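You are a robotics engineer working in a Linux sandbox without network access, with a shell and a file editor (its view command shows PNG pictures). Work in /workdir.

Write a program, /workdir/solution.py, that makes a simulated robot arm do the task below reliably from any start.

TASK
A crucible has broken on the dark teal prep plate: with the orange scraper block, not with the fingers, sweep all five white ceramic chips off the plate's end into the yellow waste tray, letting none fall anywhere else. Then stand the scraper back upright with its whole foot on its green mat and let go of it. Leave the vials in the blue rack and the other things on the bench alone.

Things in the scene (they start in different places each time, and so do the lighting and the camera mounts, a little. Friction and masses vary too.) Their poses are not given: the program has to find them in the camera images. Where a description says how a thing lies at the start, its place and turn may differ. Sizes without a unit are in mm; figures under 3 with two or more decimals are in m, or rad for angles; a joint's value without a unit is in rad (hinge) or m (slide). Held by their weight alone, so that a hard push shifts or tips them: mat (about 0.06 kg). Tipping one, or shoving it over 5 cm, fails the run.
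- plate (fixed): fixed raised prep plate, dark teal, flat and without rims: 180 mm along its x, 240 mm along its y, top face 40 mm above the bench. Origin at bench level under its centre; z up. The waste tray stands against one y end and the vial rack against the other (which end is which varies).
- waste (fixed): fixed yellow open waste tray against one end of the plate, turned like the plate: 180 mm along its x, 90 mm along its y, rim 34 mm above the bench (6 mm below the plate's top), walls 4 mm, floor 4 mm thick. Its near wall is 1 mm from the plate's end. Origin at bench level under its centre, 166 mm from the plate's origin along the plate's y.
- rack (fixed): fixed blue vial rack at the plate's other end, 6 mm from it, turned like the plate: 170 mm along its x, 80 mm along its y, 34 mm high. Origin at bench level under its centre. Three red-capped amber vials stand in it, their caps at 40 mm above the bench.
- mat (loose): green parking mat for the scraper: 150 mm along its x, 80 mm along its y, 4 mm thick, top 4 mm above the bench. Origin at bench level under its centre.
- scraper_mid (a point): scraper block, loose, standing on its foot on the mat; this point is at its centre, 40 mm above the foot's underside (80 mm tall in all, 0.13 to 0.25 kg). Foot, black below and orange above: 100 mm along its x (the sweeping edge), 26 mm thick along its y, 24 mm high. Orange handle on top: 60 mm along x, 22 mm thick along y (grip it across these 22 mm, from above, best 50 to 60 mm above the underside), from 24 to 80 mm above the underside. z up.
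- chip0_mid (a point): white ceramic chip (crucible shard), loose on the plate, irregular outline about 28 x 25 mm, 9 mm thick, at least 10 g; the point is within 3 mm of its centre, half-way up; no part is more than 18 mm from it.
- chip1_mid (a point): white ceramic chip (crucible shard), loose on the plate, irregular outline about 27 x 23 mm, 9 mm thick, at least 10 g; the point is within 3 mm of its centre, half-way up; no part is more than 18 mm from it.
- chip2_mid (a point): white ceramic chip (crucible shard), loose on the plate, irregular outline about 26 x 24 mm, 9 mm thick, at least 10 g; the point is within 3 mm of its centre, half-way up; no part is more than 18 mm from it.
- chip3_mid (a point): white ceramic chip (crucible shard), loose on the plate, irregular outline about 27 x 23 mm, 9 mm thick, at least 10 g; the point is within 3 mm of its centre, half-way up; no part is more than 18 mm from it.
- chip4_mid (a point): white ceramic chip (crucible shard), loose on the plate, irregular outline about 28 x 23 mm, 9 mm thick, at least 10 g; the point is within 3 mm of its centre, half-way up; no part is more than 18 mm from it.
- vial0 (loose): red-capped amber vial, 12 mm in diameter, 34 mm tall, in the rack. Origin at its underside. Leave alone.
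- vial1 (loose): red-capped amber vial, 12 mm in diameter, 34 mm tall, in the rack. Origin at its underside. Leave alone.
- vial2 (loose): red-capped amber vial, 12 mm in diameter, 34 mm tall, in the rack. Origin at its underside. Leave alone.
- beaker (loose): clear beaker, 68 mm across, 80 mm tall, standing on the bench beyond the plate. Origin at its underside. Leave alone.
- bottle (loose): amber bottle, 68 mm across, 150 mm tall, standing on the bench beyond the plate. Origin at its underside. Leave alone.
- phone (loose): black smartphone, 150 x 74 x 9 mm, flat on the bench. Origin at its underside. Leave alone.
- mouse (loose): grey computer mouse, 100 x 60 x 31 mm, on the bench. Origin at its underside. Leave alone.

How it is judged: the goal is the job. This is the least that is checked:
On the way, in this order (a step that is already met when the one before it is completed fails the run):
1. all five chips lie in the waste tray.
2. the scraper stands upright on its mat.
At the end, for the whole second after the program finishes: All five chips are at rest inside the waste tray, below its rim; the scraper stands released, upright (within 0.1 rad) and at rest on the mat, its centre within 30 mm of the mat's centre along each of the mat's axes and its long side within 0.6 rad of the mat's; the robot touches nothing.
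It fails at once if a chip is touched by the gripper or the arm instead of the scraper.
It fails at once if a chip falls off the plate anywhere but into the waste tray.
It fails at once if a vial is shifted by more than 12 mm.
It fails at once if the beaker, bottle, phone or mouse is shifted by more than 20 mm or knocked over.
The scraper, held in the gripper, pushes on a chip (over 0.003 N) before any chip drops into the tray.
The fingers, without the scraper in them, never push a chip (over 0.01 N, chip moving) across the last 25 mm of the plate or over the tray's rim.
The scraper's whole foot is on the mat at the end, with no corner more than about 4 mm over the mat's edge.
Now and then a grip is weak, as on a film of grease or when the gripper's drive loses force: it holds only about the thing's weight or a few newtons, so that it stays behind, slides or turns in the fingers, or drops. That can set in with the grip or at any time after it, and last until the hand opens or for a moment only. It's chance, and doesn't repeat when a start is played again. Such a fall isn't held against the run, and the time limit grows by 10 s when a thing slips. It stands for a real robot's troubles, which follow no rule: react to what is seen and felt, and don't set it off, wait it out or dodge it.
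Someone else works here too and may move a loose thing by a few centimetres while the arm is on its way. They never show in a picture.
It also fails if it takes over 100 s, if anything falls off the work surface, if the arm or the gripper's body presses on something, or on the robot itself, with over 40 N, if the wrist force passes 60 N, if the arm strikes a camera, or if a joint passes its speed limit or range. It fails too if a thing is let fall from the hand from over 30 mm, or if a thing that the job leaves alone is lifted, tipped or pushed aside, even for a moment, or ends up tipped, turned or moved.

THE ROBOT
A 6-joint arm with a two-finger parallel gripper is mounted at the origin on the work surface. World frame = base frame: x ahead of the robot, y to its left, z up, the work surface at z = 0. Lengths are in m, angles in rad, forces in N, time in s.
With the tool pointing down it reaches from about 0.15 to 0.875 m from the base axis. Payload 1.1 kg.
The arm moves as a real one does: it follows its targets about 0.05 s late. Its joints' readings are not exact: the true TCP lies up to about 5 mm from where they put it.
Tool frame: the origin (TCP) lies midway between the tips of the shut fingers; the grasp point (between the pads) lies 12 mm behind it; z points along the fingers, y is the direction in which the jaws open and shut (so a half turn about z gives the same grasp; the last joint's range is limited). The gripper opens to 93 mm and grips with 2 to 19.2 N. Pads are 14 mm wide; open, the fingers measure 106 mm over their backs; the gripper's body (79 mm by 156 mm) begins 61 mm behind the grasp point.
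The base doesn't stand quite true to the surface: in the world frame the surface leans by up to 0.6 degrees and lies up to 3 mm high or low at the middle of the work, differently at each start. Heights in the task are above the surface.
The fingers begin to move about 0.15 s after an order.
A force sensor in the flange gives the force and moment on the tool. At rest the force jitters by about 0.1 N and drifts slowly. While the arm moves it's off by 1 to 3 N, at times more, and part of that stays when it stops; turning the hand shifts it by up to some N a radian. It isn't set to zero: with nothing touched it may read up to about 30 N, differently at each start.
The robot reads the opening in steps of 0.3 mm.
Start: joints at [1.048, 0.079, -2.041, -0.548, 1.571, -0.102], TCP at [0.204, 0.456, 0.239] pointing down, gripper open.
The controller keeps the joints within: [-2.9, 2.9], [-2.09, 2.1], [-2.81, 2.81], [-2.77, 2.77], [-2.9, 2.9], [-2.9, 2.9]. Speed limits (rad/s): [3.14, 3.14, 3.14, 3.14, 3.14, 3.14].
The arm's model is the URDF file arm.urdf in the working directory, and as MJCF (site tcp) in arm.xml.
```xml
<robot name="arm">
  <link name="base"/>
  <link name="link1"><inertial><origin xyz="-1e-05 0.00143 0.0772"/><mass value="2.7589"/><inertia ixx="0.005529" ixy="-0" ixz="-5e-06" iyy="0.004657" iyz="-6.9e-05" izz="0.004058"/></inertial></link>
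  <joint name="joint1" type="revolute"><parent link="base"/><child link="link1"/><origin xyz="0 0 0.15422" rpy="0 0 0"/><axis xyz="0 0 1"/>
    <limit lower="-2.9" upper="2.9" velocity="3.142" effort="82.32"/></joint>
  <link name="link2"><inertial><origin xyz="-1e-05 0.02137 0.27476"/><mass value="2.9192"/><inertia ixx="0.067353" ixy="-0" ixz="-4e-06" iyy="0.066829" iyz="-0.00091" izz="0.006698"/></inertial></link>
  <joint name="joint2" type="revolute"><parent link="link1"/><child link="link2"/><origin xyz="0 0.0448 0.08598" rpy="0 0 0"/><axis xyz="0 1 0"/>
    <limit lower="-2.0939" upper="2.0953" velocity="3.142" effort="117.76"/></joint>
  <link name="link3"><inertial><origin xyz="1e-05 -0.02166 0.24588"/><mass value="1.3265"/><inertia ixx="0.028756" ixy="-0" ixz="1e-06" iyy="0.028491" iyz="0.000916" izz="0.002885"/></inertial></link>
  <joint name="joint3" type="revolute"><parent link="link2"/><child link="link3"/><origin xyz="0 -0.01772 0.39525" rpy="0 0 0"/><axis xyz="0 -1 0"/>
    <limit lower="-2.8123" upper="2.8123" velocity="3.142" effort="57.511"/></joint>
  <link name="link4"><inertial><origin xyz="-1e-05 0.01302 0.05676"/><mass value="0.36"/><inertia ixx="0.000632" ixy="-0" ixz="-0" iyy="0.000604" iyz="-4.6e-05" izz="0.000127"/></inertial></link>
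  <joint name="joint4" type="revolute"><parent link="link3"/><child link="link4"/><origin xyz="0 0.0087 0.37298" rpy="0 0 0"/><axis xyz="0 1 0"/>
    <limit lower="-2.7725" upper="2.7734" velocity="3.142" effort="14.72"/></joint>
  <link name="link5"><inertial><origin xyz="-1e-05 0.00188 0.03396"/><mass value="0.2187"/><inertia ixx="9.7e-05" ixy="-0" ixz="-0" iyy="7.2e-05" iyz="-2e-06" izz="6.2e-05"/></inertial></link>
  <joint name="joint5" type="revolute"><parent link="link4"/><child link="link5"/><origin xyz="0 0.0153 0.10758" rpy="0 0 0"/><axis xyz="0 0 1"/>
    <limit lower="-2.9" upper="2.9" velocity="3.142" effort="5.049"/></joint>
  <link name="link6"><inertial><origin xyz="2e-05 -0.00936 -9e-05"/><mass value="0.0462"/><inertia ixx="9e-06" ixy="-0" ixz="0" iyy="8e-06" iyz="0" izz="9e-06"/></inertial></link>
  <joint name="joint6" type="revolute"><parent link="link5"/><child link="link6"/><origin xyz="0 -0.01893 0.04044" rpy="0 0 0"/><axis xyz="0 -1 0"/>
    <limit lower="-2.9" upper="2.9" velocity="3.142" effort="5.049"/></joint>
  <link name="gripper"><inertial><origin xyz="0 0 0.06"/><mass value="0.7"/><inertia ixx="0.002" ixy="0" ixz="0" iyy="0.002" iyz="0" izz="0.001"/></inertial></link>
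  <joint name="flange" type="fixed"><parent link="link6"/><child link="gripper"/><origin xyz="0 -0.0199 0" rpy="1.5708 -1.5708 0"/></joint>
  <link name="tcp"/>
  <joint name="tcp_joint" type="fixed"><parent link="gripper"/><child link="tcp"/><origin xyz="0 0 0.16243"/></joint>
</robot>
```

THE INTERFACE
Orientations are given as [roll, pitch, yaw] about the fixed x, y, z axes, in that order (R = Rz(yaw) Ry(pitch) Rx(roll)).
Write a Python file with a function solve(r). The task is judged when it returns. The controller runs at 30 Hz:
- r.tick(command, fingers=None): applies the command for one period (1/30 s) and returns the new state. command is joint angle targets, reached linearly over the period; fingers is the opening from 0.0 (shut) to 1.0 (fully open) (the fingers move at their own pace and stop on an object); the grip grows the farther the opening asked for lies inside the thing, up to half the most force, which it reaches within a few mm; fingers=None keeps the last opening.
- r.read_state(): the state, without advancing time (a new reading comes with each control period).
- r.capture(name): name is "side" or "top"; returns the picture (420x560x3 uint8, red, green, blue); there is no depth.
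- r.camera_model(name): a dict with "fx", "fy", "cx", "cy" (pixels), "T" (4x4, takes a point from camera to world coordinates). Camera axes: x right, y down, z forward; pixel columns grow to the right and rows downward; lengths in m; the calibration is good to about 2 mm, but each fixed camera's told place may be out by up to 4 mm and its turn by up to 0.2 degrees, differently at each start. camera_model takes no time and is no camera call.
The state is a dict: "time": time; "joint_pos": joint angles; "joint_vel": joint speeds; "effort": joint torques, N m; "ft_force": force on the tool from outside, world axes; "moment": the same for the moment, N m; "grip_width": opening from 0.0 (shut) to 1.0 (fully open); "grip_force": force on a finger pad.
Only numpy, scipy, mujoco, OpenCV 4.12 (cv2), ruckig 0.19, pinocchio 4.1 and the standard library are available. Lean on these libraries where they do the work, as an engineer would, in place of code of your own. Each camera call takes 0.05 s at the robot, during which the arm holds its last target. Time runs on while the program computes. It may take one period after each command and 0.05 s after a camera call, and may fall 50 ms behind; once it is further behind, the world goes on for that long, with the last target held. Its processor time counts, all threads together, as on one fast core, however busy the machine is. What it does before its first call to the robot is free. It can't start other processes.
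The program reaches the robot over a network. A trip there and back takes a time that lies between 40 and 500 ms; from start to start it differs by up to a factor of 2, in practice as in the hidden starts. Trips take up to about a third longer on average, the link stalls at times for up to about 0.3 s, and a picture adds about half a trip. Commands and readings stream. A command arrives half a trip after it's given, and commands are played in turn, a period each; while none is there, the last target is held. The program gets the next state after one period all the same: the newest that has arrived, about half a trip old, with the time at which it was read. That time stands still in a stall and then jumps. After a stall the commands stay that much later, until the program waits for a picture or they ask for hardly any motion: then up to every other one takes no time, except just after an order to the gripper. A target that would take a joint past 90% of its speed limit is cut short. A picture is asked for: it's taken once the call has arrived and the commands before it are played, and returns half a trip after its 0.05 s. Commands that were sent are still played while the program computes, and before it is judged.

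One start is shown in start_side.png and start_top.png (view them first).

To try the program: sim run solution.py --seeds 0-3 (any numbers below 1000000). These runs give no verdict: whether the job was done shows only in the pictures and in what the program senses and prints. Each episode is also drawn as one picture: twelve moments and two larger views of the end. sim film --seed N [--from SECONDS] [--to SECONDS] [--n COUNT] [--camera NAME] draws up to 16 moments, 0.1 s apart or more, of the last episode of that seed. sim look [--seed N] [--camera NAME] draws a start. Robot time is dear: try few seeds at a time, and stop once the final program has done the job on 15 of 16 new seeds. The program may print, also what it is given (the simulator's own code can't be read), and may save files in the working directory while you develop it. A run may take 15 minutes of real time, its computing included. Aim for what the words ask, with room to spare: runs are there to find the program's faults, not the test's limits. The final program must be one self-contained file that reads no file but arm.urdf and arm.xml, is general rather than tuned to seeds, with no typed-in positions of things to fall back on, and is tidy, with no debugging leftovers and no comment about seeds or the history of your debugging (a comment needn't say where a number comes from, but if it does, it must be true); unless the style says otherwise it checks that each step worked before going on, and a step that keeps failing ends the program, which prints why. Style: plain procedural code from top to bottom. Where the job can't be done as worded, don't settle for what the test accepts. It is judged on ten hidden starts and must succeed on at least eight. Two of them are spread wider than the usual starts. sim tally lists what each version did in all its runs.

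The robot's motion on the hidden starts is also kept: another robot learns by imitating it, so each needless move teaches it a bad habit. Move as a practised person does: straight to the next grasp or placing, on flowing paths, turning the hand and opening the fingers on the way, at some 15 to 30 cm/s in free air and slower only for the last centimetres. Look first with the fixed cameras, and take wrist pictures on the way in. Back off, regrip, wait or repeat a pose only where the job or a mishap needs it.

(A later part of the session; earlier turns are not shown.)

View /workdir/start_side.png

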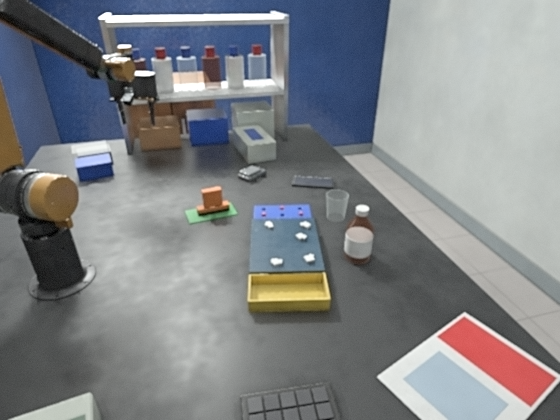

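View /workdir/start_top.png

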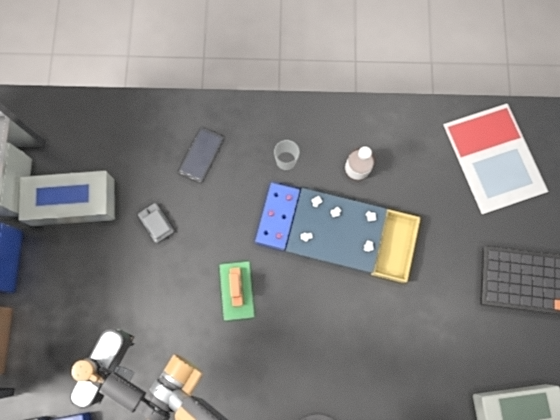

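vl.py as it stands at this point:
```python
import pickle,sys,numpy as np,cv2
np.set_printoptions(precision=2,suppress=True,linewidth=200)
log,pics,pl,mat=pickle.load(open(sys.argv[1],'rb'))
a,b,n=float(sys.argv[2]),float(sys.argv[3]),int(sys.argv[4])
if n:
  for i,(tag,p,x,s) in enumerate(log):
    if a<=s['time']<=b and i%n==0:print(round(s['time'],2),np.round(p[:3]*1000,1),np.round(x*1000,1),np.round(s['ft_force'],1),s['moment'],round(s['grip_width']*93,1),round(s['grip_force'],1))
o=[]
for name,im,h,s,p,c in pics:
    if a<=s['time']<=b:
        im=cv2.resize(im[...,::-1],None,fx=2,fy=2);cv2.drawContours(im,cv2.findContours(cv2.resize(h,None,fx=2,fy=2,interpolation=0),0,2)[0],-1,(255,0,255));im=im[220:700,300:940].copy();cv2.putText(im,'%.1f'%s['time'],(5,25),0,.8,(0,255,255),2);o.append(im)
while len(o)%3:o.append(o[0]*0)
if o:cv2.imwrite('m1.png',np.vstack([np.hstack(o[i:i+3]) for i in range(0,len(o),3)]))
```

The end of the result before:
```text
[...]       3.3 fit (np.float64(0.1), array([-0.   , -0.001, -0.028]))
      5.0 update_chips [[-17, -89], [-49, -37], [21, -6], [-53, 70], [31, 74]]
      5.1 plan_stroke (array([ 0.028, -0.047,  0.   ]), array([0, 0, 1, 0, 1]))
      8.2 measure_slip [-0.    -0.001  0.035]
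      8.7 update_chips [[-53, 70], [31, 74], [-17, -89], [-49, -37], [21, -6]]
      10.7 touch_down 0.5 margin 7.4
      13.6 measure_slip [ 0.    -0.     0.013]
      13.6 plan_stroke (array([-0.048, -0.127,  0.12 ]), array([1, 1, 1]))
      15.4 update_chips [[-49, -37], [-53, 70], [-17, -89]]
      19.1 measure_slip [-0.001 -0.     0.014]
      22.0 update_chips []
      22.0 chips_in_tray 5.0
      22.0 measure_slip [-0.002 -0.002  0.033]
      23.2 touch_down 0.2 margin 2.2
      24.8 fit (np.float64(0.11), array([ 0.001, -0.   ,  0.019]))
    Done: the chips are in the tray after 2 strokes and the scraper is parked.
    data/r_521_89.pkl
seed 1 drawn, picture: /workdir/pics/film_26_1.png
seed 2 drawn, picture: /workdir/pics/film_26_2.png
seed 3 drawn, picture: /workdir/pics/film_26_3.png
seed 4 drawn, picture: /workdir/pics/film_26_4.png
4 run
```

```bash
cd /workdir; python vl.py data/r_608_61.pkl 10.6 18.6 3 | cut -c1-110; python vl.py data/r_608_61.pkl 8 30 0
```

View /workdir/m1.png

View /workdir/pics/film_26_2.png

```text
10.63 [ 647.1 -118.1   92.2] [ 647.1 -118.1   95.8] [ 1.9 -1.  -2.2] [-0.04 -0.03 -0.01] 21.9 9.6
10.72 [ 647.1 -118.1   91.4] [ 647.2 -118.1   95.3] [ 0.1 -0.6  1.2] [ 0.1   0.38 -0.  ] 21.9 9.6
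10.82 [ 647.1 -118.1   93.9] [ 647.6 -118.2   95.3] [-1.1 -0.4  3.9] [ 0.11  0.55 -0.01] 21.9 9.6
10.93 [ 647.1 -118.1   95.6] [ 647.9 -118.2   95.3] [-3.2  0.4  7.8] [ 0.22  0.9  -0.02] 21.9 9.6
11.02 [ 647.1 -118.1   96.8] [ 648.2 -118.2   95.2] [-3.9  0.7  9.8] [ 0.3   1.09 -0.02] 21.9 9.6
11.12 [ 647.1 -118.1   98.2] [ 648.5 -118.2   95.2] [-5.6  1.3 12.8] [ 0.39  1.38 -0.02] 21.9 9.6
11.23 [ 647.1 -118.1   98.8] [ 648.7 -118.3   95.2] [-2.8  0.4 10.7] [ 0.29  0.85 -0.04] 21.9 9.6
11.32 [ 647.  -116.9   98.8] [ 647.8 -118.1   95.2] [ 3.5 -1.7  0.1] [-0.15 -0.33  0.  ] 21.9 9.6
11.43 [ 646.3 -111.3   98.8] [ 647.3 -118.    95.2] [ 3.4 -1.5 -0.1] [-0.16 -0.33 -0.01] 21.9 9.6
11.53 [ 645.1 -100.7   98.8] [ 646.5 -117.7   95.6] [ 2.3 -1.1 -2.6] [-0.03 -0.05 -0.01] 21.9 9.6
11.62 [643.7 -87.9  98.8] [ 646.4 -117.7   96.8] [ 2.2 -0.8 -2.7] [-0.03 -0.04 -0.01] 21.9 9.6
11.72 [642.2 -75.   98.8] [ 646.5 -117.7   97.7] [ 2.1 -1.3 -2.5] [-0.04 -0.03 -0.01] 21.9 9.6
11.83 [640.8 -62.1  98.8] [ 646.2 -115.3   98.1] [ 2.2 -2.  -2.9] [-0.09 -0.04 -0.01] 21.9 9.6
11.93 [639.3 -49.2  98.7] [ 645.5 -107.9   98.3] [ 2.7 -1.5 -2.1] [-0.07 -0.04 -0.01] 21.9 9.6
12.03 [637.8 -36.3  98.7] [644.1 -94.2  98.5] [ 2.4 -1.6 -2.8] [-0.05 -0.03 -0.01] 21.9 9.6
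12.12 [636.4 -23.4  98.7] [642.9 -81.7  98.7] [ 2.4 -1.1 -2.3] [-0.03 -0.04 -0.01] 21.9 9.6
12.22 [634.9 -10.4  98.7] [641.6 -69.7  98.8] [ 1.7 -1.8 -2.1] [-0.04 -0.03 -0.01] 21.9 9.6
12.33 [633.5   2.5  98.7] [639.9 -54.7  98.8] [ 2.5 -1.8 -2.1] [-0.04 -0.03 -0.01] 21.9 9.6
12.43 [632.   15.4  98.6] [638.6 -43.   98.8] [ 2.4 -1.7 -2.7] [-0.05 -0.04 -0.02] 21.9 9.6
12.53 [630.6  28.3  98.6] [637.  -29.1  98.7] [ 2.3 -1.7 -2. ] [-0.04 -0.04 -0.01] 21.9 9.6
12.63 [629.3  41.1  98.6] [635.6 -16.2  98.7] [ 2.6 -1.7 -2.3] [-0.04 -0.04 -0.01] 21.9 9.6
12.72 [628.5  51.7  98.6] [634.3  -4.4  98.7] [ 2.7 -1.  -2.2] [-0.06 -0.05 -0.01] 21.9 9.6
12.83 [628.2  57.2  98.6] [632.7   9.6  98.7] [ 2.1 -1.9 -2.5] [-0.05 -0.05 -0.01] 21.9 9.6
12.93 [628.1  58.4  98.6] [631.2  22.5  98.7] [ 2.8 -0.8 -2.6] [-0.05 -0.04 -0.01] 21.9 9.6
13.03 [628.2  57.6  99.3] [629.9  34.4  98.6] [ 2.8 -1.3 -1.9] [-0.04 -0.04 -0.  ] 21.9 9.6
13.13 [628.3  54.  102.3] [628.8  47.7  98.6] [ 2.2 -1.2 -2.1] [ 0.01 -0.02 -0.02] 21.9 9.6
13.22 [628.7  47.  108. ] [628.1  55.8  98.6] [ 1.8 -1.2 -2.2] [ 0.02 -0.02 -0.01] 21.9 9.6
13.31 [629.1  39.6 114.1] [627.8  58.9  98.6] [ 1.9 -0.8 -2.3] [ 0.02 -0.03 -0.01] 21.9 9.6
13.42 [629.3  34.9 117.9] [627.8  59.2  98.6] [ 2.2 -1.4 -2.8] [-0.02 -0.03 -0.01] 21.9 9.6
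13.53 [629.4  33.5 119.1] [627.6  57.6  99.4] [ 2.5 -0.8 -3.4] [ 0.02 -0.04 -0.01] 21.9 9.6
14.28 [629.2  32.5 119.1] [629.5  32.9 119.6] [ 2.2 -0.6 -2.6] [-0.02 -0.03 -0.  ] 21.9 9.6
14.38 [627.3  25.1 119.1] [629.5  32.9 119.6] [ 2.2 -0.5 -2.6] [-0.02 -0.03 -0.01] 21.9 9.6
14.47 [622.8   7.3 119.1] [629.5  32.9 119.6] [ 2.3 -0.9 -2.5] [-0.02 -0.04 -0.  ] 21.9 9.6
14.56 [616.7 -17.  119.1] [629.5  33.  119.6] [ 2.2 -0.7 -2.9] [-0.01 -0.03 -0.01] 21.9 9.6
14.67 [610.3 -42.2 119.1] [629.5  33.1 119.6] [ 2.2 -0.6 -2.7] [-0.02 -0.03 -0.01] 21.9 9.6
14.76 [603.9 -67.4 119.1] [629.   30.7 119.1] [ 2.5  0.7 -2.4] [ 0.09 -0.07 -0.01] 21.9 9.6
14.87 [597.6 -92.6 119.1] [624.6  15.8 118.1] [ 1.7 -0.1 -2.5] [ 0.07 -0.05 -0.01] 21.9 9.6
14.97 [ 591.3 -117.6  119.1] [618.9  -7.7 118.3] [ 1.7 -0.  -2.5] [ 0.   -0.04 -0.01] 21.9 9.6
15.07 [ 586.  -138.4  119.2] [612.9 -32.5 118.6] [ 2.2 -0.8 -2.3] [ 0.06 -0.06 -0.01] 21.9 9.6
15.17 [ 583.2 -149.6  119.2] [607.2 -54.7 118.5] [ 2.7 -0.2 -1.1] [-0.01 -0.04 -0.01] 21.9 9.6
15.28 [ 582.5 -152.2  119.2] [600.3 -82.4 118.6] [ 1.4 -1.3 -2.4] [-0.03 -0.03 -0.01] 21.9 9.6
15.99 [ 582.5 -152.2  118.7] [ 582.5 -152.2  119.1] [ 2.7 -1.1 -2.3] [-0.03 -0.04 -0.01] 21.9 9.6
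16.09 [ 582.5 -152.2  115.6] [ 582.5 -152.2  119.1] [ 2.6 -1.1 -2.4] [-0.03 -0.04 -0.01] 21.9 9.6
16.19 [ 582.5 -152.2  109.1] [ 582.5 -152.2  119.2] [ 2.7 -1.1 -2.2] [-0.02 -0.04 -0.01] 21.9 9.6
16.3 [ 582.4 -151.3  102.9] [ 582.5 -152.2  119.1] [ 2.9 -1.2 -2.1] [-0.03 -0.05 -0.  ] 21.9 9.6
16.4 [ 581.9 -146.5   99.7] [ 582.6 -152.2  119.2] [ 2.4 -1.3 -2.2] [-0.03 -0.04 -0.  ] 21.9 9.6
16.5 [ 580.8 -136.6   98.7] [ 583.1 -152.4  118.8] [ 2.2 -1.  -1.6] [-0.02 -0.05 -0.01] 21.9 9.6
16.6 [ 579.3 -124.    98.7] [ 583.2 -152.4  113.5] [ 1.9 -0.7 -2. ] [-0.03 -0.03 -0.01] 21.9 9.6
16.69 [ 577.9 -111.1   98.6] [ 582.5 -152.   105.6] [ 2.1 -1.9 -2.3] [-0.05 -0.03 -0.01] 21.9 9.6
16.8 [576.4 -98.2  98.6] [ 581.6 -148.7   99.5] [ 2.5 -1.7 -3.3] [-0.09 -0.03 -0.01] 21.9 9.6
16.89 [574.9 -85.2  98.6] [ 581.  -141.9   97.6] [ 2.1 -1.4 -2.9] [-0.08 -0.07 -0.02] 21.9 9.6
17.0 [573.5 -72.3  98.6] [ 579.4 -128.9   97. ] [ 2.5 -1.6 -2.4] [-0.05 -0.04 -0.01] 21.9 9.6
17.09 [572.  -59.4  98.6] [ 578.4 -116.6   97.8] [ 2.4 -0.7 -1.8] [-0.03 -0.04 -0.01] 21.9 9.6
17.2 [570.6 -46.5  98.6] [ 577.  -102.5   98.4] [ 2.7 -0.9 -2.4] [-0.03 -0.04 -0.01] 21.9 9.6
17.29 [569.1 -33.6  98.6] [575.7 -91.3  98.6] [ 2.6 -1.9 -2.6] [-0.07 -0.03 -0.01] 21.9 9.6
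17.38 [567.7 -20.7  98.6] [574.4 -80.2  98.6] [ 2.1 -1.9 -2.5] [-0.04 -0.04 -0.01] 21.9 9.6
17.49 [566.2  -7.7  98.6] [572.8 -66.2  98.6] [ 2.2 -1.3 -3.2] [-0.03 -0.03 -0.01] 21.9 9.6
17.59 [564.7   5.2  98.6] [571.4 -53.3  98.6] [ 2.4 -1.2 -2.6] [-0.04 -0.04 -0.01] 21.9 9.6
17.7 [563.3  18.1  98.6] [569.8 -39.3  98.7] [ 3.2 -1.  -2.1] [-0.04 -0.04 -0.01] 21.9 9.6
17.79 [561.9  31.   98.6] [568.4 -27.5  98.6] [ 2.6 -0.9 -1.9] [-0.04 -0.04 -0.01] 21.9 9.6
17.89 [560.8  43.1  98.6] [567.  -14.6  98.6] [ 2.  -1.6 -2.3] [-0.04 -0.04 -0.01] 21.9 9.6
18.0 [560.3  51.4  98.6] [565.4  -0.6  98.6] [ 2.7 -1.6 -2.3] [-0.04 -0.03 -0.01] 21.9 9.6
18.09 [560.1  54.5  98.6] [564.1  11.2  98.6] [ 1.9 -1.  -1.9] [-0.03 -0.04 -0.01] 21.9 9.6
18.2 [560.1  54.8  98.7] [562.5  25.2  98.6] [ 2.6 -2.  -2.4] [-0.04 -0.03 -0.01] 21.9 9.6
18.3 [560.2  53.2  99.9] [561.2  38.   98.6] [ 2.9 -0.3 -2.3] [-0.02 -0.04 -0.  ] 21.9 9.6
18.39 [560.4  48.4 103.9] [560.4  48.   98.6] [ 1.8 -1.5 -2.3] [ 0.01 -0.02 -0.01] 21.9 9.6
18.49 [560.8  40.8 110.1] [559.8  54.3  98.6] [ 2.4 -1.1 -2.1] [ 0.01 -0.02 -0.01] 21.9 9.6
18.58 [561.2  34.  115.7] [559.7  55.5  98.6] [ 2.5 -1.5 -2.7] [-0.01 -0.04 -0.01] 21.9 9.6
```

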